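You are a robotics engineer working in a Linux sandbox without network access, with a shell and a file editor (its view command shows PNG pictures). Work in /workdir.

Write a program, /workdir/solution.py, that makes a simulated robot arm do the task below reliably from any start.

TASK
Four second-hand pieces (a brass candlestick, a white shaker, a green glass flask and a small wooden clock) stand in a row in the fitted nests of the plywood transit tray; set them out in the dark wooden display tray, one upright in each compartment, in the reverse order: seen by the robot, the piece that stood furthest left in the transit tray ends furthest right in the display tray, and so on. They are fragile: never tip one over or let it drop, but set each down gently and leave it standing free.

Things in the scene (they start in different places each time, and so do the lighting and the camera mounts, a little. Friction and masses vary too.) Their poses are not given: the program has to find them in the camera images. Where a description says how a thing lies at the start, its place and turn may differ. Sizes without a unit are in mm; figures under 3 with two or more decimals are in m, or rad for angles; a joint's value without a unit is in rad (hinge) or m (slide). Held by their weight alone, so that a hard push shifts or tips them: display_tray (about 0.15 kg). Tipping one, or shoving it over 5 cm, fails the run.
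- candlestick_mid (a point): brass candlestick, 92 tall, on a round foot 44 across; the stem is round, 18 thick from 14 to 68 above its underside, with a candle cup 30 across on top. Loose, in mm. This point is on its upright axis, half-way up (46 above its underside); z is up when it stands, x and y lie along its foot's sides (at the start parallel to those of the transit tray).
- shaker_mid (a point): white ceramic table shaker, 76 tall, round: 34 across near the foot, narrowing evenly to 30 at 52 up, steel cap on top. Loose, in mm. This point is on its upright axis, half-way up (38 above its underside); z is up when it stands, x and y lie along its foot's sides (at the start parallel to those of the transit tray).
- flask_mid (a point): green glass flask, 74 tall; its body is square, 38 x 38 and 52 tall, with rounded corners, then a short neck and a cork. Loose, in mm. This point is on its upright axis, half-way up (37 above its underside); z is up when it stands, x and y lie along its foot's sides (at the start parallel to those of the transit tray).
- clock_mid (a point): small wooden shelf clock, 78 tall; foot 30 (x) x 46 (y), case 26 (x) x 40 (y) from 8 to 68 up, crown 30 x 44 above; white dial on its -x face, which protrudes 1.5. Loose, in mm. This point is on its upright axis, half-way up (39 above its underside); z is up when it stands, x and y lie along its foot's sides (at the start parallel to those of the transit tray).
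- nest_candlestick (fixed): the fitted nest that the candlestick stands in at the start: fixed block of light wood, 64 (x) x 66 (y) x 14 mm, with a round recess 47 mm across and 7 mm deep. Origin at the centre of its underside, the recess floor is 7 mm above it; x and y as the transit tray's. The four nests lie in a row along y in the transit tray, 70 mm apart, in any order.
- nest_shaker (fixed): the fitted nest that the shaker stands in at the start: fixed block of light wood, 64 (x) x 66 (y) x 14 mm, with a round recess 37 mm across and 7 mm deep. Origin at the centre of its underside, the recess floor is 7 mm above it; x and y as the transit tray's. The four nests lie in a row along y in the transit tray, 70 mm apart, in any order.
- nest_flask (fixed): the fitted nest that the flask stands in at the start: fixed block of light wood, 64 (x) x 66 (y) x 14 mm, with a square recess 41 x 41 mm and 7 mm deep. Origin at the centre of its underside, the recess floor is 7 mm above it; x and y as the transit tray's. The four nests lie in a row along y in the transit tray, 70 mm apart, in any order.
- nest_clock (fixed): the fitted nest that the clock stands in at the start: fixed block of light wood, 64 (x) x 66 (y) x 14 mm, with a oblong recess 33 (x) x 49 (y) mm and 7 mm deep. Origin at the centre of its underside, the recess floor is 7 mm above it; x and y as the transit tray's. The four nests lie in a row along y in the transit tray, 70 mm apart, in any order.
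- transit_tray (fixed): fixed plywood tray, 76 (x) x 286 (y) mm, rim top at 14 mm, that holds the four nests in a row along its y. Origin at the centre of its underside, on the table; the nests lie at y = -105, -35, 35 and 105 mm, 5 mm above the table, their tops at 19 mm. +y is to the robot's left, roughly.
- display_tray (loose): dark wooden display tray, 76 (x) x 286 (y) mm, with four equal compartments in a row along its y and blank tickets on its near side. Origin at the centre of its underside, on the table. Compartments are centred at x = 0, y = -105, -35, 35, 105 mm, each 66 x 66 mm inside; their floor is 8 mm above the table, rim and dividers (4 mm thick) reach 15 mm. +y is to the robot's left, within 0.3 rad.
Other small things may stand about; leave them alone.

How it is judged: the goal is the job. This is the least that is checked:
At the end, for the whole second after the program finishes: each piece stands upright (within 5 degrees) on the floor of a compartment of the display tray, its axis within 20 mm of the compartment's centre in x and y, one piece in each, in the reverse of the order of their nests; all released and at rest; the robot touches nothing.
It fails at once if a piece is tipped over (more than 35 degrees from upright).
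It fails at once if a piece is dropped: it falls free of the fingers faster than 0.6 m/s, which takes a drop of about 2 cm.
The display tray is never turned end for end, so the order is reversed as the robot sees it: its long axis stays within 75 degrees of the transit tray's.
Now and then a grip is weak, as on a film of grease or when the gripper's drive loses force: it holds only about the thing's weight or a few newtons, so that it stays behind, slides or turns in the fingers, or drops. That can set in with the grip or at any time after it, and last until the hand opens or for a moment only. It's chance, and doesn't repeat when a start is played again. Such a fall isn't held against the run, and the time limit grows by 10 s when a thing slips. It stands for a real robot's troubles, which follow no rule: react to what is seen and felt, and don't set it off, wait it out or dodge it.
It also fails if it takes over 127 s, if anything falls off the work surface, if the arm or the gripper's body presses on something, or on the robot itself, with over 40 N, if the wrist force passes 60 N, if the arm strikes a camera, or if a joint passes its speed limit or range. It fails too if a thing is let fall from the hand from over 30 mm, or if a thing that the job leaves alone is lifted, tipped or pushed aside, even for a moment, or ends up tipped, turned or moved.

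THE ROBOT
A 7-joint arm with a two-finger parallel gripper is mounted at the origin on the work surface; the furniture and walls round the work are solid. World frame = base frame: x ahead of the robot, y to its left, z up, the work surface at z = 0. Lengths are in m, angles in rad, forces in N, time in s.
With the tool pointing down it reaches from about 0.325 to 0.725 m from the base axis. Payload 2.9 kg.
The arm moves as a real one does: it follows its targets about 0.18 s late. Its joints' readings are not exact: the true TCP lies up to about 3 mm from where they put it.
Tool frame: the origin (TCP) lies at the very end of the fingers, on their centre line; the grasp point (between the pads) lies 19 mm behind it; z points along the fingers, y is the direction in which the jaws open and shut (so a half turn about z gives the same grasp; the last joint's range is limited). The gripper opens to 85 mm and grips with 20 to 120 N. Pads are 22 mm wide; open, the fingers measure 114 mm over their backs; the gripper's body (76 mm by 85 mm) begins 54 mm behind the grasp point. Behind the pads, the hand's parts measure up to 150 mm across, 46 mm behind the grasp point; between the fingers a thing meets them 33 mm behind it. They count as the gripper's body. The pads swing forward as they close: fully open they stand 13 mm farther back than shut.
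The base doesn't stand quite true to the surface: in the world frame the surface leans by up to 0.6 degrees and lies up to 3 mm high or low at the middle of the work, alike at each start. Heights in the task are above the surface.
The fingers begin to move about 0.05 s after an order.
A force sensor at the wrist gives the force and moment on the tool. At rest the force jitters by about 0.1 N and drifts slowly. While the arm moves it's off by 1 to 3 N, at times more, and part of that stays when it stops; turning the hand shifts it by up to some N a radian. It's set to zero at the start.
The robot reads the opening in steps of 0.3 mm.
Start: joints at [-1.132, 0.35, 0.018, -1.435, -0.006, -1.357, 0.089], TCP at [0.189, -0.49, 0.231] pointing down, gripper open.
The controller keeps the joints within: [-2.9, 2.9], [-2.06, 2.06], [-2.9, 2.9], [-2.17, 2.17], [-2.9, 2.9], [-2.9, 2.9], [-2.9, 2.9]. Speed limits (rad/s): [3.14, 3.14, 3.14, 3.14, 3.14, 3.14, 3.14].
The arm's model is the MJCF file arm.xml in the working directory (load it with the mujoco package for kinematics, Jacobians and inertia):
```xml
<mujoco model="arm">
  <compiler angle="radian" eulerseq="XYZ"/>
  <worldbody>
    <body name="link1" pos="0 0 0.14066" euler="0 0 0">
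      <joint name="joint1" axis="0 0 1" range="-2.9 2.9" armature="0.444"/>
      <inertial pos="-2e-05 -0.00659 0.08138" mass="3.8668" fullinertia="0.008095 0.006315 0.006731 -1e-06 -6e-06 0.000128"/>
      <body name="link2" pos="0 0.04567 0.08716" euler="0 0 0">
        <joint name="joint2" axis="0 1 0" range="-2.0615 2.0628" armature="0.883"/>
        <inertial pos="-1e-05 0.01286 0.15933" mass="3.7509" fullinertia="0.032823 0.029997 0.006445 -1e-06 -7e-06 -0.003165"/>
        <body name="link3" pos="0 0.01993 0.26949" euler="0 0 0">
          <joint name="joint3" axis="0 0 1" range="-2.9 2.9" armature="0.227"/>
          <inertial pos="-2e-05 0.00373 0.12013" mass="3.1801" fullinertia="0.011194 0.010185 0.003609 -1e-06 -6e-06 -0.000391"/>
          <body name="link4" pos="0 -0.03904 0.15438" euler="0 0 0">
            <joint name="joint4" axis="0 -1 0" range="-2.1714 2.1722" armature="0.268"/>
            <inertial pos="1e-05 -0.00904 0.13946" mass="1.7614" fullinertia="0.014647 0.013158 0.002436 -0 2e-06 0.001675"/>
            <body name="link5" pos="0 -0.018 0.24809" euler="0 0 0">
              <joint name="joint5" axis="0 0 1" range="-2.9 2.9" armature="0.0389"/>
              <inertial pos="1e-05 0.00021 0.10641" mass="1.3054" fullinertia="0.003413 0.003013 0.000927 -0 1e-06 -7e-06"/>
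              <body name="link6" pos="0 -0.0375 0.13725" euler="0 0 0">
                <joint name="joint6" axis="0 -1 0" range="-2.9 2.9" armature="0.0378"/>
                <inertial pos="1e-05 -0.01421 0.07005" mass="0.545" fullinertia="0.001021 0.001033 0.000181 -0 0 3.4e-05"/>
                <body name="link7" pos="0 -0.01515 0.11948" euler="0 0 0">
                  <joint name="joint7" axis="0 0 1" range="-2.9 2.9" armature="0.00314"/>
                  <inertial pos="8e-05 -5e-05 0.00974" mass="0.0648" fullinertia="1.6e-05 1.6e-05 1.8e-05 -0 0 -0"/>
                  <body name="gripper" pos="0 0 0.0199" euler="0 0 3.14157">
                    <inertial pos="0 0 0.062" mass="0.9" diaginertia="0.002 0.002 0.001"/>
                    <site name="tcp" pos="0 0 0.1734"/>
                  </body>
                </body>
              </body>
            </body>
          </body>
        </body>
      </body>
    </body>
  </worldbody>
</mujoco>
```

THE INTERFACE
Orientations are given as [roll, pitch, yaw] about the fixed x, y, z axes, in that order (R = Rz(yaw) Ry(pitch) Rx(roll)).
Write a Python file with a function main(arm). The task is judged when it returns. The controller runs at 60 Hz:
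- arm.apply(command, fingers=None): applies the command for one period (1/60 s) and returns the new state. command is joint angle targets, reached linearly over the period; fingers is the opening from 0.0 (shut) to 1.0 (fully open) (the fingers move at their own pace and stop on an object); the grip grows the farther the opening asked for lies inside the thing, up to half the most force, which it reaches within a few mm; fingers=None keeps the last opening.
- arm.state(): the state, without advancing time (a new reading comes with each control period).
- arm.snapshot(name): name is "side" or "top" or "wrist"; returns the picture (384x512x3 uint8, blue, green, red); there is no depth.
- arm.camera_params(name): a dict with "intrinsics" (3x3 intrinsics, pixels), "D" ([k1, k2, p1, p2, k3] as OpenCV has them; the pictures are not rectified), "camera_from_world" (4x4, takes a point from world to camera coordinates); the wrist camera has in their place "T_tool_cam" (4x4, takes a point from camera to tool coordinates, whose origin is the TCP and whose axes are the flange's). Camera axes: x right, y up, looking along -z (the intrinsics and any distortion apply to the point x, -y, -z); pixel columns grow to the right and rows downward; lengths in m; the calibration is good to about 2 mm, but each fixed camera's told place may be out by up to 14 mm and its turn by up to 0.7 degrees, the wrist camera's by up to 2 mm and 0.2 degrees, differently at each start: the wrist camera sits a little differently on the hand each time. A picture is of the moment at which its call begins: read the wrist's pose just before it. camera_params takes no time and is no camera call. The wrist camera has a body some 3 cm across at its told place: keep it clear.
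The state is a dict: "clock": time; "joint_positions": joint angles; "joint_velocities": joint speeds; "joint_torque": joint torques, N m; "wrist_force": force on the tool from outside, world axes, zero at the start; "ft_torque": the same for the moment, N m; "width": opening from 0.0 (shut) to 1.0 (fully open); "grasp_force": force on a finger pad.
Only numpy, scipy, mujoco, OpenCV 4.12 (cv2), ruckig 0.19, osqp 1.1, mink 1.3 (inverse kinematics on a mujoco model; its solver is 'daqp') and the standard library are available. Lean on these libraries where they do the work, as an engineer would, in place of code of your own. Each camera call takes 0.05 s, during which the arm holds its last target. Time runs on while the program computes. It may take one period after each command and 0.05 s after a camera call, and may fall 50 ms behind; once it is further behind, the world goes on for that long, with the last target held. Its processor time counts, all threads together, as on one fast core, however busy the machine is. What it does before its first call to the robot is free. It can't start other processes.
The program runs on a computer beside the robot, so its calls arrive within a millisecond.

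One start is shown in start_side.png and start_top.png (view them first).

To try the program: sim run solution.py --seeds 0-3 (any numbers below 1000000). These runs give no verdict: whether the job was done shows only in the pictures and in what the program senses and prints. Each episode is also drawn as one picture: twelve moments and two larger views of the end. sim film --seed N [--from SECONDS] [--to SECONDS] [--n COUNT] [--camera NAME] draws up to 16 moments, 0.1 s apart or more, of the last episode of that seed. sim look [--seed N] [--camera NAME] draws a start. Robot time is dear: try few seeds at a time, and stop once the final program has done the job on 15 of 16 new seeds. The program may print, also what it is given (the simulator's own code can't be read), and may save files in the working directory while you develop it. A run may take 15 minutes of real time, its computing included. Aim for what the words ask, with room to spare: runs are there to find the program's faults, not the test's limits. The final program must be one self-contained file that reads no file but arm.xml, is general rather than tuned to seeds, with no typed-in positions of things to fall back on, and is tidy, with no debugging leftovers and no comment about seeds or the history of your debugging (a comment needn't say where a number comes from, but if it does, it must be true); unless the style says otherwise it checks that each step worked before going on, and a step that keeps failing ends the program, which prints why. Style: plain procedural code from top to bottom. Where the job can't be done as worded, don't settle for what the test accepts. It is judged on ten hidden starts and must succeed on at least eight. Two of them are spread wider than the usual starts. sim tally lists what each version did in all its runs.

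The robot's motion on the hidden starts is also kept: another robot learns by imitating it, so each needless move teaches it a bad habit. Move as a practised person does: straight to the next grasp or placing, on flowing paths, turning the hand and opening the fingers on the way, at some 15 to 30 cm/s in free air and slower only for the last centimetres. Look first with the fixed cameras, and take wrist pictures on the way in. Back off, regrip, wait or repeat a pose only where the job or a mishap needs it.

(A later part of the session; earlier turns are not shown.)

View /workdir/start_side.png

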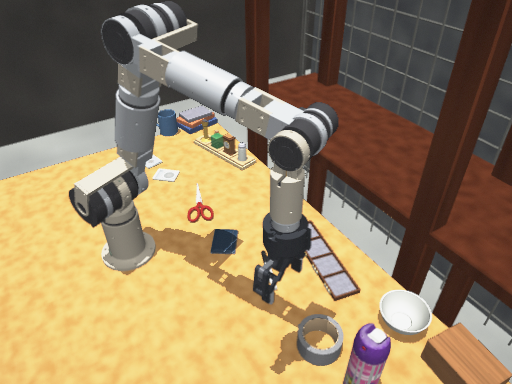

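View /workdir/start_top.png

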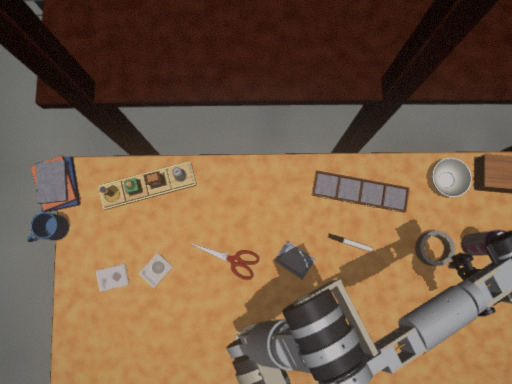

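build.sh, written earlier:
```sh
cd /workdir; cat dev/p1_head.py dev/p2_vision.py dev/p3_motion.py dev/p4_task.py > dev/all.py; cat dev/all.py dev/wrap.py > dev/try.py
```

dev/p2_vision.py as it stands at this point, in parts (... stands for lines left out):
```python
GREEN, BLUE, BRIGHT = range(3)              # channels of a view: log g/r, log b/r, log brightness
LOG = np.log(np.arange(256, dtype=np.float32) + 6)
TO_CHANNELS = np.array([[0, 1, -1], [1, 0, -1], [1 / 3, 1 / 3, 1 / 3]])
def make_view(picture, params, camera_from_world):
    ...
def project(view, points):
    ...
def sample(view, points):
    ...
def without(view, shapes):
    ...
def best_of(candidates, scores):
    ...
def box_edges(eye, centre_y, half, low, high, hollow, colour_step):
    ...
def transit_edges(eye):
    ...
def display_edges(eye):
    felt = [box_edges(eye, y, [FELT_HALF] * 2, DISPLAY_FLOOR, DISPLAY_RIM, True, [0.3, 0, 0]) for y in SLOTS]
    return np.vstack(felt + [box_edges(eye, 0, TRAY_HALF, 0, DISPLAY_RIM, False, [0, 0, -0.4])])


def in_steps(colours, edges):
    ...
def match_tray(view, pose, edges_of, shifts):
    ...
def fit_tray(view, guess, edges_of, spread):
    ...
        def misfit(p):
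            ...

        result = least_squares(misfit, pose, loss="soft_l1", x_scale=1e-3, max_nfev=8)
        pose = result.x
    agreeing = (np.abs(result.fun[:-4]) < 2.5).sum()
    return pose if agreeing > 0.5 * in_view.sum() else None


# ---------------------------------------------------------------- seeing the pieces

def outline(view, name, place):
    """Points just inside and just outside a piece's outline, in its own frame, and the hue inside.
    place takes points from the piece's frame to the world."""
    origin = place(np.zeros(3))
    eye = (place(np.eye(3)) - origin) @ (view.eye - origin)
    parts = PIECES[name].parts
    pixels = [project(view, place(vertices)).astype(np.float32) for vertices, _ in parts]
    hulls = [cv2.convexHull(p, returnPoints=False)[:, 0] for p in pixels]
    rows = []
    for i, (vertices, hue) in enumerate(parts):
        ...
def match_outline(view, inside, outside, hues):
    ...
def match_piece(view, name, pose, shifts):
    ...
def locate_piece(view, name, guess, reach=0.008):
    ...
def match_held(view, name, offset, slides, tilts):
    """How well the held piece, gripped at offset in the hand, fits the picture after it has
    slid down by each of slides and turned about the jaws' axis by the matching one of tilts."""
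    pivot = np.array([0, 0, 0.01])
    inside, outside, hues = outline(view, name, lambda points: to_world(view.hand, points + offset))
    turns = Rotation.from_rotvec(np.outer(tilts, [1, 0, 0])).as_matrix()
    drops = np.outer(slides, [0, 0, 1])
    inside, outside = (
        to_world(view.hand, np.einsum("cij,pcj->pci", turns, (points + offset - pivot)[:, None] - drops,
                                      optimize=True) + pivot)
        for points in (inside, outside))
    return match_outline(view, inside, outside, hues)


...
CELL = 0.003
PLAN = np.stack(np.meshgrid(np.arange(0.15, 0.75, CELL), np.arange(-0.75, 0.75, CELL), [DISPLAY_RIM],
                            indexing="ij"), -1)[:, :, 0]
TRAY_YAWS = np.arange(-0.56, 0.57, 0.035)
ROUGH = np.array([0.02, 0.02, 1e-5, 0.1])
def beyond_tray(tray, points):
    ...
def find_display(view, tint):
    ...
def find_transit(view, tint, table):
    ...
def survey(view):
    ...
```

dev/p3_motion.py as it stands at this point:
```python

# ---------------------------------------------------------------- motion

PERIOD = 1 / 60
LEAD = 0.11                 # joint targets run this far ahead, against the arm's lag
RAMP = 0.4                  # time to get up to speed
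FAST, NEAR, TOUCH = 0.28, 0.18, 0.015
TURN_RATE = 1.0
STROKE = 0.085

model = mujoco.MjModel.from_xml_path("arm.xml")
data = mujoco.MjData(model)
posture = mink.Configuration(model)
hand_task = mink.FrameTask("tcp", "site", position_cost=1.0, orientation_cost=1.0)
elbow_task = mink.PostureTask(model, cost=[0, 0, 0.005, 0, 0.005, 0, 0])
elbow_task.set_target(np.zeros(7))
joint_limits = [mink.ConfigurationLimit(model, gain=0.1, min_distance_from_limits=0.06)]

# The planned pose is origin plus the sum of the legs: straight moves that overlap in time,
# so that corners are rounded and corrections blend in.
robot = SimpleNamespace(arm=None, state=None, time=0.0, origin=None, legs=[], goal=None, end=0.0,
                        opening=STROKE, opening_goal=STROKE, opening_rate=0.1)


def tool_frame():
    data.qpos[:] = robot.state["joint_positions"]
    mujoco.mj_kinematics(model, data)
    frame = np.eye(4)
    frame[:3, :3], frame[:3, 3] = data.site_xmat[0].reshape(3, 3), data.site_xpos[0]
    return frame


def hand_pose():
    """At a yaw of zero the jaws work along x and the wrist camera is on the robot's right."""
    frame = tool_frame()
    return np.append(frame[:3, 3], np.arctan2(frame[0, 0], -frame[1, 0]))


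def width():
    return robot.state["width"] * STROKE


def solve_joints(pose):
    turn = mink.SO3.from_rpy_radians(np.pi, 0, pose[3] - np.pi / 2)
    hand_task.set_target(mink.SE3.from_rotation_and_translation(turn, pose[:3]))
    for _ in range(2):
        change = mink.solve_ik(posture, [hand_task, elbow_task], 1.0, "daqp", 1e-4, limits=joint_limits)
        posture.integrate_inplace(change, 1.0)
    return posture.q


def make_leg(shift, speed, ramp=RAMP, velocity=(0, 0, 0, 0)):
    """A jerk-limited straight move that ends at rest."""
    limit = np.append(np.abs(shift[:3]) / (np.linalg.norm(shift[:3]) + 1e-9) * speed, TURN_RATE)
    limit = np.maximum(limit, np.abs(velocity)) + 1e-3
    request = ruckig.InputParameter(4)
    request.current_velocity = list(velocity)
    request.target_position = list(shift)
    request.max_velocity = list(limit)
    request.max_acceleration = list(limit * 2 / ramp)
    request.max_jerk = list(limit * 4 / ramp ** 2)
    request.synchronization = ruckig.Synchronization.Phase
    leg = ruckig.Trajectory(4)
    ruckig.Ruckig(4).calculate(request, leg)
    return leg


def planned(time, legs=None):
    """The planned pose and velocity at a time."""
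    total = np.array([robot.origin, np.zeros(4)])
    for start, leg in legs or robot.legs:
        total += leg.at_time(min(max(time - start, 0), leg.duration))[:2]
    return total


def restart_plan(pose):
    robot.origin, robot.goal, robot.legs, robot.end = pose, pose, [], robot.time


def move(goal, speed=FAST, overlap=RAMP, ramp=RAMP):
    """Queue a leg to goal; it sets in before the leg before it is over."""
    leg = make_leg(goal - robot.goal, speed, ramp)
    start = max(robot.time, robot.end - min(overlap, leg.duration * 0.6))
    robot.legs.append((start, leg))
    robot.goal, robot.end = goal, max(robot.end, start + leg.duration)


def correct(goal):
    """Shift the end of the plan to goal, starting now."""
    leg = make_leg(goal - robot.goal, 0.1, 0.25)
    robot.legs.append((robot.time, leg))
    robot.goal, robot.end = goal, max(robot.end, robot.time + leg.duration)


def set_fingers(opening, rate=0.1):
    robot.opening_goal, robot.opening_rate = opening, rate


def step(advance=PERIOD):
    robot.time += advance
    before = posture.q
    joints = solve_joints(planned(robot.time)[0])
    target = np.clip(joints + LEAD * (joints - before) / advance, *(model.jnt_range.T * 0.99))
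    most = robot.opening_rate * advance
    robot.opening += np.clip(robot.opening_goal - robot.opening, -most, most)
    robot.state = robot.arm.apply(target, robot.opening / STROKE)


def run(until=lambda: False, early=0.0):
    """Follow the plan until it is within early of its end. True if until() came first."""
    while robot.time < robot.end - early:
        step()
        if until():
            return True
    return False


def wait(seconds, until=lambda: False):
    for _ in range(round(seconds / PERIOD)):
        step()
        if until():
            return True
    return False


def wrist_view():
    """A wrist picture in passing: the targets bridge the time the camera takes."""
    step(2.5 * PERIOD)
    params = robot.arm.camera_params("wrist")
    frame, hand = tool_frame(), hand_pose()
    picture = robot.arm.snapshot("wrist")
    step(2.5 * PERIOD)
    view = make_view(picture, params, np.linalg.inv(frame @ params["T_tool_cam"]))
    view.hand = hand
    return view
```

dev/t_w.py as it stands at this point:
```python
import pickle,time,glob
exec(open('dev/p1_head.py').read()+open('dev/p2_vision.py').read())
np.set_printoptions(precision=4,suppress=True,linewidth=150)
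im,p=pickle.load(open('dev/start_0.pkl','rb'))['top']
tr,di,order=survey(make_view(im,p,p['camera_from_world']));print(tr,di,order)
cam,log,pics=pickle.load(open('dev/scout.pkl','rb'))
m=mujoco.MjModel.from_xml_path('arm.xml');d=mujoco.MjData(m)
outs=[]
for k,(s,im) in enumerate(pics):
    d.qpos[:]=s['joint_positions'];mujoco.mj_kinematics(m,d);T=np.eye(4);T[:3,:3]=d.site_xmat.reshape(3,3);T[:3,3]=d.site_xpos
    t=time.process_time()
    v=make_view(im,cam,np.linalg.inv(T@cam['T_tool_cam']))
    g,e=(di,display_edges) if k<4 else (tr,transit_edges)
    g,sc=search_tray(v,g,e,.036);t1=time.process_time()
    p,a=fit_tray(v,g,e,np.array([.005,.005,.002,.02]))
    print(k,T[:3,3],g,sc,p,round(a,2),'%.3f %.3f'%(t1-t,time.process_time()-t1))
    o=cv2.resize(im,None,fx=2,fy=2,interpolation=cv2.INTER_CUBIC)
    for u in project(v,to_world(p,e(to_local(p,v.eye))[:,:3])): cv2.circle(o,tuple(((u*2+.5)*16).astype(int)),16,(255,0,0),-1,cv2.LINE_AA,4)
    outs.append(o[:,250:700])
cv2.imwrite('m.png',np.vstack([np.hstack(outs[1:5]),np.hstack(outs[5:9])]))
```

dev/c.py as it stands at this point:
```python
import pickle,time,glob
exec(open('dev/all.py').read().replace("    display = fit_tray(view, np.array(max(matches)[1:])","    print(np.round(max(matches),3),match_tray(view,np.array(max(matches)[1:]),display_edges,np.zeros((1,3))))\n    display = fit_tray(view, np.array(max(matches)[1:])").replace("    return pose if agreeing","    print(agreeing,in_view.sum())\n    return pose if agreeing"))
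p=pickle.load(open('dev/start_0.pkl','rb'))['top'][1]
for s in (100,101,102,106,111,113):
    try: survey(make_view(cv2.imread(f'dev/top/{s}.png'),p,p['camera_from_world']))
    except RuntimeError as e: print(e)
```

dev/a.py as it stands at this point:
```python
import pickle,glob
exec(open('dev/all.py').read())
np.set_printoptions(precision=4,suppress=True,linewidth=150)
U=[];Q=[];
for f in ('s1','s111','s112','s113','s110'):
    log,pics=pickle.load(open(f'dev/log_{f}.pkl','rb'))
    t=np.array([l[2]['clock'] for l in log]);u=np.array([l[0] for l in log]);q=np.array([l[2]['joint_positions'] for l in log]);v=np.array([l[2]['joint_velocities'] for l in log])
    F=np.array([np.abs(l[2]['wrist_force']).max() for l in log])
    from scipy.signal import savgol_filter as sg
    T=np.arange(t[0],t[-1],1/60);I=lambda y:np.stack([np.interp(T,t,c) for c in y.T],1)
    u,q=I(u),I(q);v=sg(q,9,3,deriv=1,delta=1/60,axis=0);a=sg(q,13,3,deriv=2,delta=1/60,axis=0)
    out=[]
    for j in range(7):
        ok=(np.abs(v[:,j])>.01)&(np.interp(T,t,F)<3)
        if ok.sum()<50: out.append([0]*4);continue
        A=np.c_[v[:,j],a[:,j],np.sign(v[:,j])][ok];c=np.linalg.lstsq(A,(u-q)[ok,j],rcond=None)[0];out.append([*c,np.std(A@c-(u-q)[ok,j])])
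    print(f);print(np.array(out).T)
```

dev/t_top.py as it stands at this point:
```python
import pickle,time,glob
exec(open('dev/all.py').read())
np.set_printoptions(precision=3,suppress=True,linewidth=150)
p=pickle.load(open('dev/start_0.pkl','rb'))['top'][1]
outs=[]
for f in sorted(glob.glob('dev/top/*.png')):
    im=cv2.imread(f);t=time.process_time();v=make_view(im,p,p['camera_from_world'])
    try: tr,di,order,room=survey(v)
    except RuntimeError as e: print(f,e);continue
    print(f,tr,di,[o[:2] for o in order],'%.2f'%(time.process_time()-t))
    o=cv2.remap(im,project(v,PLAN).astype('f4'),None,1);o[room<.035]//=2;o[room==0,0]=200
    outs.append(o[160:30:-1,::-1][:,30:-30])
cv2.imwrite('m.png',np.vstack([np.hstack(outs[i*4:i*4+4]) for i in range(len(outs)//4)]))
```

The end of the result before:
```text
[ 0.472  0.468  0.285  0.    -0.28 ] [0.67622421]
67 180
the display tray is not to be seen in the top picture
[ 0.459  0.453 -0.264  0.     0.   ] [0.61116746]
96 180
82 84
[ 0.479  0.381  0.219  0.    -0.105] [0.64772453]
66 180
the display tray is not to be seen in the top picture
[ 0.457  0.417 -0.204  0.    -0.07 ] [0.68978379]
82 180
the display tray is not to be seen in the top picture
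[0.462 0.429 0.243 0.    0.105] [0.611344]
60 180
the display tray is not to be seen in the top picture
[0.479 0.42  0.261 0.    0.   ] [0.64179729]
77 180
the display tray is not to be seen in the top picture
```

```bash
cd /workdir; sed -i 's/True, \[0.3, 0, 0\])/True, [0.15, 0.25, 0])/' dev/p2_vision.py; sh dev/build.sh; python dev/c.py;  OMP_NUM_THREADS=1 python dev/t_top.py | grep -c not; python dev/b.py | grep ^0.032
```

```text
[ 0.472  0.468  0.285  0.    -0.28 ] [0.90619281]
163 180
84 84
[ 0.459  0.453 -0.264  0.     0.   ] [0.80641138]
169 180
82 84
[ 0.479  0.381  0.219  0.    -0.105] [0.91413852]
163 180
84 84
[ 0.457  0.417 -0.204  0.    -0.07 ] [0.87197192]
160 180
84 84
[0.462 0.429 0.243 0.    0.105] [0.79736506]
144 180
84 84
[0.479 0.42  0.261 0.    0.   ] [0.86742592]
166 180
84 84
0
0.032 s1 -0 -0  0 | -2  1 -1 | -2  1 -1 |  1 -0  0 | -1  1 -1 | -0  1 -0 |  2 -1  0 |  0  1 -1 |  0  1 -0 |  3 -0  0 |  1  1 -1 |  2  0 -0
0.032 s111  0 -1 -0 |  2 -1 -0 |  2 -1 -0 | -1 -0 -1 |  1 -1 -0 |  1 -1 -0 | -2  0 -1 | -1 -1 -0 | -0 -1 -0 |    --     | -2 -0 -1 | -2 -0 -1
0.032 s112  2  0 -1 |  3 -4 -1 |  3 -4  1 |  0 -2 -0 |  2 -4 -1 |  2 -3  1 |    --     |  1 -4 -1 |  1 -3  1 |    --     | -1 -2 -1 | -0 -2  0
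0.032 s113  0  0 -0 |  2  1 -1 |  2  0 -0 | -1  1 -1 |  1  1 -1 |  1  0 -0 |    --     | -0  1 -1 |  0  1 -1 |    --     | -2  1 -1 |    --    
0.032 s117 -0  0 -1 |  1  0 -1 |  1  0 -1 | -1  1  1 | -0  0 -1 | -0  0 -1 |    --     | -1 -1  2 | -1 -1  3 |    --     | -2  1  1 |    --
```

```bash
cd /workdir; cat > dev/p3_motion.py <<'E'

# ---------------------------------------------------------------- motion

PERIOD = 1 / 60
LEAD = 0.11                                 # joint targets run this far ahead, against the arm's lag
FRICTION = np.array([0, 0.0025, 0, 0.003, 0, 0.002, 0])     # and this much more, against joint friction
RAMP = 0.4                                  # time to get up to speed
FAST, NEAR, TOUCH = 0.27, 0.18, 0.015
TURN_RATE = 1.0
STROKE = 0.085

model = mujoco.MjModel.from_xml_path("arm.xml")
data = mujoco.MjData(model)
posture = mink.Configuration(model)
hand_task = mink.FrameTask("tcp", "site", position_cost=1.0, orientation_cost=1.0)
elbow_task = mink.PostureTask(model, cost=[0, 0, 0.005, 0, 0.005, 0, 0])
elbow_task.set_target(np.zeros(7))
joint_limits = [mink.ConfigurationLimit(model, gain=0.1, min_distance_from_limits=0.06)]

# The planned pose is the origin plus the sum of the legs: straight moves that overlap in time,
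# so that corners are rounded and corrections blend in.
robot = SimpleNamespace(arm=None, state=None, time=0.0, origin=None, legs=[], goal=None, end=0.0,
                        opening=STROKE, opening_goal=STROKE, opening_rate=0.1)


def tool_frame():
    data.qpos[:] = robot.state["joint_positions"]
    mujoco.mj_kinematics(model, data)
    frame = np.eye(4)
    frame[:3, :3], frame[:3, 3] = data.site_xmat[0].reshape(3, 3), data.site_xpos[0]
    return frame


def hand_pose():
    """At a yaw of zero the jaws work along x and the wrist camera is on the robot's right."""
    frame = tool_frame()
    return np.append(frame[:3, 3], np.arctan2(frame[0, 0], -frame[1, 0]))


def width():
    return robot.state["width"] * STROKE


def bumped():
    return np.linalg.norm(robot.state["wrist_force"]) > 14


def solve_joints(pose):
    turn = mink.SO3.from_rpy_radians(np.pi, 0, pose[3] - np.pi / 2)
    hand_task.set_target(mink.SE3.from_rotation_and_translation(turn, pose[:3]))
    for _ in range(2):
        change = mink.solve_ik(posture, [hand_task, elbow_task], 1.0, "daqp", 1e-4, limits=joint_limits)
        posture.integrate_inplace(change, 1.0)
    return posture.q


def planned(time):
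    """The planned pose and velocity at a time."""
    total = np.array([robot.origin, np.zeros(4)])
    for start, leg in robot.legs:
        total += leg.at_time(min(max(time - start, 0), leg.duration))[:2]
    return total


def restart_plan(pose):
    robot.origin, robot.goal, robot.legs, robot.end = pose, pose, [], robot.time


def add_leg(request, overlap):
    leg = ruckig.Trajectory(4)
    ruckig.Ruckig(4).calculate(request, leg)
    start = max(robot.time, robot.end - overlap)
    robot.legs.append((start, leg))
    robot.goal = robot.goal + leg.at_time(leg.duration)[0]
    robot.end = max(robot.end, start + leg.duration)


def move(goal, speed=FAST, overlap=RAMP, ramp=RAMP):
    """Queue a straight, jerk-limited leg to goal, which sets in overlap before the plan's end."""
    shift = goal - robot.goal
    limit = np.append(np.abs(shift[:3]) / (np.linalg.norm(shift[:3]) + 1e-9) * speed, TURN_RATE) + 1e-3
    request = ruckig.InputParameter(4)
    request.target_position = list(shift)
    request.max_velocity = list(limit)
    request.max_acceleration = list(limit * 2 / ramp)
    request.max_jerk = list(limit * 4 / ramp ** 2)
    request.synchronization = ruckig.Synchronization.Phase
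    add_leg(request, overlap)


def correct(goal):
    """Shift the end of the plan to goal, starting now."""
    move(goal, 0.08, overlap=np.inf, ramp=0.25)


def brake():
    """Drop the plan and come to rest."""
    pose, velocity = planned(robot.time)
    restart_plan(pose)
    request = ruckig.InputParameter(4)
    request.control_interface = ruckig.ControlInterface.Velocity
    request.current_velocity = list(velocity)
    request.max_acceleration = [2, 2, 2, 8]
    request.max_jerk = [40, 40, 40, 160]
    add_leg(request, 0)
    run()


def set_fingers(opening, rate=0.1):
    robot.opening_goal, robot.opening_rate = opening, rate


def step(advance=PERIOD):
    robot.time += advance
    before = posture.q
    joints = solve_joints(planned(robot.time)[0])
    rates = (joints - before) / advance
    target = np.clip(joints + LEAD * rates + FRICTION * np.tanh(rates / 0.02), *model.jnt_range.T * 0.99)
    most = robot.opening_rate * advance
    robot.opening += np.clip(robot.opening_goal - robot.opening, -most, most)
    robot.state = robot.arm.apply(target, robot.opening / STROKE)


def run(until=lambda: False, early=0.0):
    """Follow the plan until it is within early of its end. True if until() came first."""
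    while robot.time < robot.end - early:
        step()
        if until():
            return True
    return False


def wait(seconds, until=lambda: False):
    for _ in range(round(seconds / PERIOD)):
        step()
        if until():
            return


def wrist_view():
    """A wrist picture in passing: two longer steps bridge the time the camera takes."""
    step(2.5 * PERIOD)
    params = robot.arm.camera_params("wrist")
    frame, hand = tool_frame(), hand_pose()
    picture = robot.arm.snapshot("wrist")
    step(2.5 * PERIOD)
    view = make_view(picture, params, np.linalg.inv(frame @ params["T_tool_cam"]))
    view.hand = hand
    return view

E
cat > dev/p4_task.py <<'E'

# ---------------------------------------------------------------- what is known of the scene

FINE = np.array([0.004, 0.004, 0.001, 0.01])

# standing: the pose of each piece that is not in the hand; nested: the slots of those not yet moved;
# room: the map from the survey, which lies map_shift away from where the wrist camera sees things.
scene = SimpleNamespace(transit=None, display=None, display_seen=False, standing={}, nested={},
                        room=None, map_shift=np.zeros(4))


def compartment(slot):
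    return shifted(scene.display, [0, SLOTS[slot], DISPLAY_FLOOR])


def set_transit(pose):
    """Take a new pose for the transit tray. Its error in the top picture is that of the rest too."""
    if not scene.display_seen:
        scene.display = scene.display + pose - scene.transit
        scene.map_shift = scene.map_shift + pose - scene.transit
    scene.transit = pose
    for name, slot in scene.nested.items():
        scene.standing[name] = shifted(pose, [0, SLOTS[slot], NEST_FLOOR])


def unobstructed(view, hold=None):
    """The view without the fingers, the standing pieces and the held one."""
    finger = block(50, 36, -2, 60)
    shapes = [to_world(view.hand, finger + [side * (width() / 2 + 0.025), 0, 0]) for side in (-1, 1)]
    poses = dict(scene.standing)
    if hold:
        poses[hold.name] = shifted(view.hand, foot(hold))
    for name, pose in poses.items():
        shapes.append(to_world(pose, np.vstack([vertices for vertices, _ in PIECES[name].parts])))
    return without(view, shapes)


def sight_transit(view):
    """Find the transit tray with its pieces, from the top camera's rough pose. True if found."""
    shifts = square_grid(0.039, 0.003)
    side = round(len(shifts) ** 0.5)
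    scores = match_tray(view, scene.transit, transit_edges, shifts)
    pieces = sum(cv2.dilate(match_piece(view, name, pose, shifts).reshape(side, side), np.ones((3, 3))).ravel()
                 for name, pose in scene.standing.items())
    best = (scores + pieces).argmax()
    if pieces[best] < SEEN:
        return False
    set_transit(scene.transit + np.append(shifts[best], 0))
    refine_transit(view)
    return True


def refine_transit(view):
    pose = fit_tray(unobstructed(view), scene.transit, transit_edges, FINE)
    if pose is not None:
        set_transit(pose)


def refine_display(view, hold=None):
    view, guess = unobstructed(view, hold), scene.display
    if not scene.display_seen:
        shifts = square_grid(0.021, 0.003)
        guess = guess + np.append(shifts[match_tray(view, guess, display_edges, shifts).argmax()], 0)
    pose = fit_tray(view, guess, display_edges, FINE)
    if pose is not None:
        scene.display, scene.display_seen = pose, True


def ground(points):
    """The height at which a piece would stand at each of points."""
    to_transit, to_display = beyond_tray(scene.transit, points), beyond_tray(scene.display, points)
    nests = to_world(scene.transit, [[0, y, 0] for y in SLOTS])
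    to_nest = np.linalg.norm(points[:, None, :2] - nests[:, :2], axis=-1).min(1)
    table = np.where(to_transit < to_display, scene.transit[2], scene.display[2])
    return table + np.select([to_nest < 0.005, to_transit < 0, to_display < 0],
                             [NEST_FLOOR, NEST_TOP, DISPLAY_FLOOR])


def is_free(points):
    """Whether a piece can be carried low at points: in reach, over tray or bare table,
    and clear of the standing pieces, with the fingers that stick out along x."""
    cells = np.round((points - scene.map_shift[:3] - PLAN[0, 0]) / CELL).astype(int)
    i, j = (np.clip(cells[..., axis], 0, PLAN.shape[axis] - 1) for axis in (0, 1))
    free = (scene.room[i, j] > 0.033) & (np.linalg.norm(points[..., :2], axis=-1) > 0.33)
    for pose in scene.standing.values():
        x, y, _ = np.moveaxis(np.abs(to_local(pose, points)), -1, 0)
        free &= np.hypot(np.maximum(x - 0.028, 0), y) > 0.056
    return free


def low_route(start, goal):
    """The corners of the shortest free way from start to goal, both included, or None."""
    corners = [[x, y, 0] for x in (-0.09, 0.09) for y in (-0.045, 0.045)]
    nodes = np.vstack([start[:3], goal[:3]] + [to_world(pose, corners) for pose in scene.standing.values()])
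    lines = np.linspace(nodes[:, None], nodes[None], 60)
    lengths = np.linalg.norm(nodes[:, None, :2] - nodes[None, :, :2], axis=-1)
    cost, towards_goal = dijkstra((lengths + 0.02) * is_free(lines).all(0), indices=1, return_predecessors=True)
    if np.isinf(cost[0]):
        return None
    way = [0]
    while way[-1] != 1:
        way.append(towards_goal[way[-1]])
    covered = np.append(0, lengths[way[:-1], way[1:]].cumsum())
    return np.column_stack([nodes[way], start[3] + (goal[3] - start[3]) * covered / (covered[-1] + 1e-9)])


def refuge(start, goal):
    """The first spot of bare table on the way from start to goal, or None."""
    way = low_route(start, goal)
    if way is None:
        return None
    spots = np.vstack([np.linspace(a, b, 60) for a, b in zip(way, way[1:])])
    bare = np.minimum(*(beyond_tray(tray, spots[:, :3]) for tray in (scene.transit, scene.display))) > 0.032
    if not bare.any():
        return None
    spot = spots[bare.argmax()]
    return at_height(spot, ground(spot[None, :3])[0])


# ---------------------------------------------------------------- the piece in the hand

SLIDES, TILTS = (a.ravel() for a in np.meshgrid(np.arange(-0.004, 0.041, 0.002), np.arange(-0.5, 0.51, 0.05)))
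FIRM = 35                                   # pad force of a sound grip
EMPTY = 0.008                               # opening below which nothing is held


def foot(hold):
    """The middle of the held piece's underside, in the hand's frame."""
    turn = Rotation.from_rotvec([hold.tilt, 0, 0])
    return turn.apply(hold.offset - PIVOT - [0, 0, hold.slide]) + PIVOT


def hand_for(hold, pose, above=0.0):
    """The hand's pose that puts the held piece this far above pose."""
    return shifted(pose, [0, 0, above] - foot(hold))


def felt_slip(hold):
    return robot.state["grasp_force"] < 0.6 * hold.force - 0.5 or abs(width() - hold.width) > 0.0012


def seen_slip(view, hold):
    """Whether the piece has moved in the fingers. If it has, hold gets its new place."""
    scores = match_held(view, hold.name, hold.offset, SLIDES, TILTS)
    unmoved = (np.abs(SLIDES - hold.slide) < 0.003) & (np.abs(TILTS - hold.tilt) < 0.06)
    if scores.max() < scores[unmoved].max() + 0.1:
        return False
    hold.slide, hold.tilt = SLIDES[scores.argmax()], TILTS[scores.argmax()]
    return True


def take_stock(hold):
    """Stop after a slip and see how the piece is held now. False if it is gone."""
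    brake()
    wait(0.15)
    seen_slip(wrist_view(), hold)
    hold.width, hold.force = width(), robot.state["grasp_force"]
    print(f"the {hold.name} slipped: {hold.slide * 1000:.0f} mm down, {np.degrees(hold.tilt):.0f} degrees,"
          f" opening {hold.width * 1000:.0f} mm, pad force {hold.force:.0f} N")
    return width() > EMPTY


# ---------------------------------------------------------------- the steps of the job

CLEAR = 0.125                               # height of the finger tips, or a foot, over the tallest piece
LOOK = 0.16                                 # height of the finger tips for a wider view
CARRY = 0.048                               # height of a carried piece's underside
SPARE = 0.026                               # opening beyond a piece's width
ATTEMPTS = 5


def go_to_transit(name):
    """Head for the first piece, and find the transit tray with the wrist camera on the way."""
    set_fingers(PIECES[name].width + SPARE)
    move(at_height(scene.standing[name], LOOK))
    near_end = shifted(scene.transit, [0, SLOTS[0], 0])
    run(lambda: apart(hand_pose(), near_end) < 0.08 or hand_pose()[1] > near_end[1], early=RAMP)
    if not sight_transit(wrist_view()):
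        run()
        if not sight_transit(wrist_view()):
            raise RuntimeError("the wrist camera doesn't find the transit tray")
    correct(at_height(scene.standing[name], LOOK))


def reach_for(name):
    """Bring the open fingers round a piece, aiming by a picture on the way down. True if done."""
    piece = PIECES[name]
    set_fingers(piece.width + SPARE)
    if apart(robot.goal, scene.standing[name]) > 0.012:
        if robot.goal[2] < CLEAR - 0.001:
            move(at_height(robot.goal, CLEAR), NEAR)
        move(at_height(scene.standing[name], CLEAR), overlap=0.45)
    move(shifted(scene.standing[name], [0, 0, piece.grip]), NEAR, overlap=0.45)
    if run(bumped, early=0.48):
        return False
    view = wrist_view()
    if name in scene.nested:
        refine_transit(view)
    pose = locate_piece(view, name, scene.standing[name])
    if pose is None:
        return False
    scene.standing[name] = pose
    correct(shifted(pose, [0, 0, piece.grip]))
    return not run(bumped, early=0.15)


def grip(name):
    """Close the fingers on a piece. Returns how it is held, or None if the grip is not sound."""
    piece = PIECES[name]
    set_fingers(0, 0.07)
    wait(1.0, lambda: robot.state["grasp_force"] > FIRM or robot.opening < piece.width - 0.015)
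    run()
    restart_plan(robot.goal)
    view = wrist_view()
    pose = locate_piece(view, name, at_height(view.hand, scene.standing[name][2]))
    if pose is None or robot.state["grasp_force"] < FIRM or abs(width() - piece.width) > 0.006:
        print(f"no sound grip on the {name}")
        return None
    return SimpleNamespace(name=name, offset=to_local(view.hand, pose[:3]), slide=0.0, tilt=0.0,
                           width=width(), force=robot.state["grasp_force"])


def lift(hold):
    """Start the piece upwards. True if it comes along."""
    start = robot.goal
    move(at_height(start, CARRY - foot(hold)[2]), NEAR, ramp=0.35)
    run(lambda: felt_slip(hold) or hand_pose()[2] > start[2] + 0.009)
    return not (felt_slip(hold) or seen_slip(wrist_view(), hold) or felt_slip(hold))


def travel(hold, goal, speed):
    """Carry the piece to above goal(), watching it and the display tray. False if it slips."""
    here = shifted(robot.goal, foot(hold))
    way, height = low_route(here, goal()), CARRY
    if way is None:
        way, height = [here, goal()], CLEAR
    for k, corner in enumerate(way):
        move(hand_for(hold, at_height(corner, height)), speed, overlap=RAMP if k != 1 else 0.25)
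    for early in np.arange(0.42, max(robot.end - robot.time - 0.1, 0.5), 0.4)[::-1]:
        if run(lambda: felt_slip(hold) or bumped(), early):
            return False
        view = wrist_view()
        if seen_slip(view, hold):
            return False
        if beyond_tray(scene.display, view.hand[:3]) < 0.08:
            refine_display(view, hold)
            correct(hand_for(hold, at_height(goal(), height)))
    return True


def set_down(hold, pose):
    """Lower the piece until it is felt to stand at pose. False if it leaves the fingers first."""
    hover = hand_for(hold, pose, 0.006)
    move(at_height(hover, min(hover[2], robot.goal[2])), 0.13, overlap=0.3, ramp=0.3)
    if run(lambda: felt_slip(hold) or bumped(), early=0.12):
        brake()

    forces = [robot.state["wrist_force"][2]]

    def pressing():
        return robot.state["wrist_force"][2] > np.median(forces[-20:]) + 2

    def stopped():
        if pressing() or bumped() or width() < EMPTY:
            return True
        forces.append(robot.state["wrist_force"][2])
        return False

    # In a weak grip the piece slides back unfelt, so it is lowered at least to where it was gripped.
    lowest = at_height(hover, pose[2] - hold.offset[2] - 0.008)
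    for _ in range(ATTEMPTS):
        move(lowest, TOUCH, overlap=0.15, ramp=0.15)
        if not run(stopped):
            break
        restart_plan(hand_pose())
        wait(0.07)
        if stopped():
            break
    return width() > EMPTY


def carry(hold, slot):
    """Take the held piece to its compartment or, if the grip fails, to the nearest safe spot.
    Returns where it was set down, or None if it was lost."""
    source = scene.standing.pop(hold.name)
    scene.nested.pop(hold.name, None)
    if not lift(hold):
        return source if take_stock(hold) and set_down(hold, source) else None

    spot, speed = None, FAST

    def goal():
        return compartment(slot) if spot is None else spot

    for _ in range(ATTEMPTS):
        if travel(hold, goal, speed):
            break
        if not take_stock(hold):
            return None
        if hold.force < FIRM or hold.slide > 0.012 or abs(hold.tilt) > 0.12:
            here = shifted(robot.goal, foot(hold))
            spot, speed = refuge(here, compartment(slot)), NEAR
            if spot is not None and apart(spot, here) < 0.005:
                break
    else:
        raise RuntimeError(f"the {hold.name} keeps slipping")
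    if spot is None and not scene.display_seen:
        raise RuntimeError("the wrist camera doesn't find the display tray")
    return goal() if set_down(hold, goal()) else None


def release(name):
    robot.opening = max(robot.opening, width() - 0.004)
    set_fingers(PIECES[name].width + SPARE)
    wait(1.0, lambda: width() > PIECES[name].width + SPARE / 2)


def look_around(name, last_known):
    """Rise and search for a piece that is not where it should be."""
    print(f"looking for the {name}")
    brake()
    move(at_height(robot.goal, LOOK), NEAR)
    move(at_height(last_known, LOOK), NEAR)
    set_fingers(STROKE)
    run()
    view = wrist_view()
    scene.nested.pop(name, None)
    scene.standing.pop(name, None)
    refine_display(view)
    turns = np.arange(-0.72, 0.73, 0.12) if PIECES[name].square else [0]
    matches = []
    for tile in square_grid(0.048, 0.048):
        centre = at_height(last_known, 0) + np.append(tile, 0)
        shifts = square_grid(0.024, 0.002)
        shifts[:, 2] = ground(centre[:3] + shifts)
        for turn in turns:
            scores = match_piece(view, name, centre + [0, 0, 0, turn], shifts)
            matches.append((scores.max(), *centre + np.append(shifts[scores.argmax()], turn)))
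    score, *pose = max(matches)
    if score < SEEN:
        raise RuntimeError(f"the {name} is not to be seen standing upright")
    scene.standing[name] = np.array(pose)


def withdraw(name):
    """Rise from a piece just set down, and see on the way that it stands."""
    move(at_height(robot.goal, CLEAR), NEAR)
    run(early=0.53)
    view = wrist_view()
    refine_display(view)
    pose = locate_piece(view, name, scene.standing[name])
    if pose is None:
        look_around(name, scene.standing[name])
    else:
        scene.standing[name] = pose


def stands_in(name, slot, tolerance):
    return np.abs(to_local(compartment(slot), scene.standing[name][:3])[:2]).max() < tolerance


def transfer(name, slot):
    """Get a piece from where it stands into a compartment."""
    for _ in range(ATTEMPTS):
        if not reach_for(name):
            look_around(name, scene.standing[name])
            continue
        hold = grip(name)
        if hold is None:
            release(name)
            continue
        spot = carry(hold, slot)
        release(name)
        if spot is None:
            look_around(name, robot.goal)
        else:
            scene.standing[name] = spot
            if stands_in(name, slot, 0.009):
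                withdraw(name)
        if stands_in(name, slot, 0.009):
            print(f"the {name} stands in compartment {slot + 1} from the right")
            return
    raise RuntimeError(f"the {name} is not in place after {ATTEMPTS} attempts")


def main(arm):
    robot.arm = arm
    try:
        params = arm.camera_params("top")
        scene.transit, scene.display, order, scene.room = survey(
            make_view(arm.snapshot("top"), params, params["camera_from_world"]))
        scene.nested = {name: slot for slot, name in enumerate(order)}
        set_transit(scene.transit)

        robot.state = arm.state()
        posture.update(robot.state["joint_positions"])
        restart_plan(hand_pose())

        # The piece farthest from the display tray goes first, so that none is carried past a placed one.
        slots = [0, 1, 2, 3] if scene.transit[1] < scene.display[1] else [3, 2, 1, 0]
        go_to_transit(order[slots[0]])
        for slot in slots:
            transfer(order[slot], 3 - slot)
        run()
    except RuntimeError as error:
        print(f"stopped: {error}")
        if robot.legs:
            brake()
E
python - <<'E'
s=open('dev/p2_vision.py').read()
s=s.replace("    pivot = np.array([0, 0, 0.01])\n","").replace("pivot","PIVOT").replace("# ---------------------------------------------------------------- seeing the pieces\n","""# ---------------------------------------------------------------- seeing the pieces

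SEEN = 0.4                                  # share of its outline that shows a piece is there
PIVOT = np.array([0, 0, 0.015])             # about where a piece turns between the pads

""")
open('dev/p2_vision.py','w').write(s)
s=open('dev/p1_head.py').read()
s='\n'.join(l for l in s.split('\n') if not l.startswith('SEEN'))
open('dev/p1_head.py','w').write(s)
s=open('dev/p4_task.py').read()
s=s.replace("def stands_in(name, slot, tolerance):","def stands_in(name, slot):").replace(".max() < tolerance",".max() < 0.009").replace("stands_in(name, slot, 0.009)","stands_in(name, slot)")
open('dev/p4_task.py','w').write(s)
E
sh dev/build.sh
cat > dev/c.py <<'E'
import pickle,time,glob
exec(open('dev/all.py').read())
np.set_printoptions(precision=4,suppress=True,linewidth=170)
def V(p):
    n,s,im,c=p;robot.state=s;v=make_view(im,c,np.linalg.inv(tool_frame()@c['T_tool_cam']));v.hand=hand_pose();return v
def init(im,p):
    scene.display_seen=False;scene.map_shift=np.zeros(4);scene.standing={}
    scene.transit,scene.display,order,scene.room=survey(make_view(im,p,p['camera_from_world']))
    scene.nested={n:s for s,n in enumerate(order)};set_transit(scene.transit);return order
for f in ('s1','s110','s111','s112','s113','s117'):
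    log,pics=pickle.load(open(f'dev/log_{f}.pkl','rb'));init(*pics[0][2:]);v=V(pics[1]);t=time.process_time()
    print(f,scene.transit,sight_transit(v),scene.transit,time.process_time()-t)
# routes and joint path, kinematically
p=pickle.load(open('dev/start_0.pkl','rb'))['top'][1];outs=[]
class A:
    def apply(s,q,f): Q.append(posture.q.copy());E.append(np.linalg.norm(hand_task.compute_error(posture)));return dict(joint_positions=q)
robot.arm=A();stat=[]
for f in sorted(glob.glob('dev/top/*.png')):
    im=cv2.imread(f);order=init(im,p);v=make_view(im,p,p['camera_from_world']);Q=[];E=[]
    posture.update(np.array([-1.1362,.3545,.0222,-1.4412,-.0012,-1.356,.0903]));robot.state=dict(joint_positions=posture.q);restart_plan(hand_pose())
    for s in ([0,1,2,3] if scene.transit[1]<scene.display[1] else [3,2,1,0]):
        a=scene.standing.pop(order[s]);b=compartment(3-s);w=low_route(a,b)
        move(at_height(a,.125));move(at_height(a,.04),NEAR);run()
        if w is None: print(f,s,'high');w=np.array([a,b])
        for c in w: move(at_height(c,.08))
        run();restart_plan(robot.goal)
        cv2.polylines(im,[(project(v,w[:,:3])*16).astype('i4')],False,(255,0,0),1,cv2.LINE_AA,4);scene.standing[order[s]]=b
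    Q=np.array(Q);stat.append([*np.abs(Q).max(0),np.abs(np.diff(Q,axis=0)).max()*60,max(E[5:])])
    outs.append(im[135:255,20:500])
print(np.max(stat,0));print(np.array(stat)[:,-1])
cv2.imwrite('m.png',np.vstack([np.hstack(outs[i*4:i*4+4]) for i in range(len(outs)//4)]))
E
OMP_NUM_THREADS=1 python dev/c.py
```

View /workdir/m.png

```text
s1 [ 0.3812  0.3488 -0.     -0.0514] True [ 0.3902  0.331  -0.     -0.0391] 0.05161309900000011
s110 [ 0.4736  0.3199 -0.      0.1129] True [ 0.4988  0.3212 -0.0008  0.126 ] 0.04281204800000005
s111 [ 0.4597 -0.1858  0.      0.2536] True [ 0.4557 -0.1716 -0.0012  0.274 ] 0.050247198000000104
s112 [ 0.51   -0.2299  0.     -0.1293] True [ 0.4989 -0.2456  0.0054 -0.1169] 0.04871099499999998
s113 [ 0.4391 -0.168  -0.     -0.1897] True [ 0.4217 -0.1765 -0.0008 -0.1769] 0.06271632400000016
s117 [ 0.5029 -0.2808 -0.     -0.0695] True [ 0.5085 -0.2889 -0.0029 -0.0546] 0.07109343499999987
dev/top/100.png 0 high
dev/top/100.png 1 high
dev/top/106.png 3 high
dev/top/106.png 2 high
dev/top/106.png 1 high
dev/top/107.png 0 high
dev/top/107.png 1 high
dev/top/107.png 2 high
dev/top/108.png 0 high
dev/top/111.png 0 high
dev/top/111.png 1 high
dev/top/113.png 0 high
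dev/top/118.png 3 high
dev/top/118.png 2 high
dev/top/125.png 0 high
dev/top/126.png 0 high
dev/top/139.png 0 high
dev/top/139.png 1 high
dev/top/139.png 2 high
[1.234  0.7582 0.8176 2.1114 0.1805 1.3423 2.6892 3.8564 0.0054]
[0.     0.     0.0002 0.0001 0.     0.     0.     0.     0.     0.0004 0.     0.     0.     0.0002 0.0001 0.0002 0.     0.     0.0002 0.     0.     0.     0.     0.
 0.0054 0.     0.     0.0001 0.0006 0.0001 0.     0.     0.     0.     0.     0.     0.     0.     0.0002 0.    ]
```

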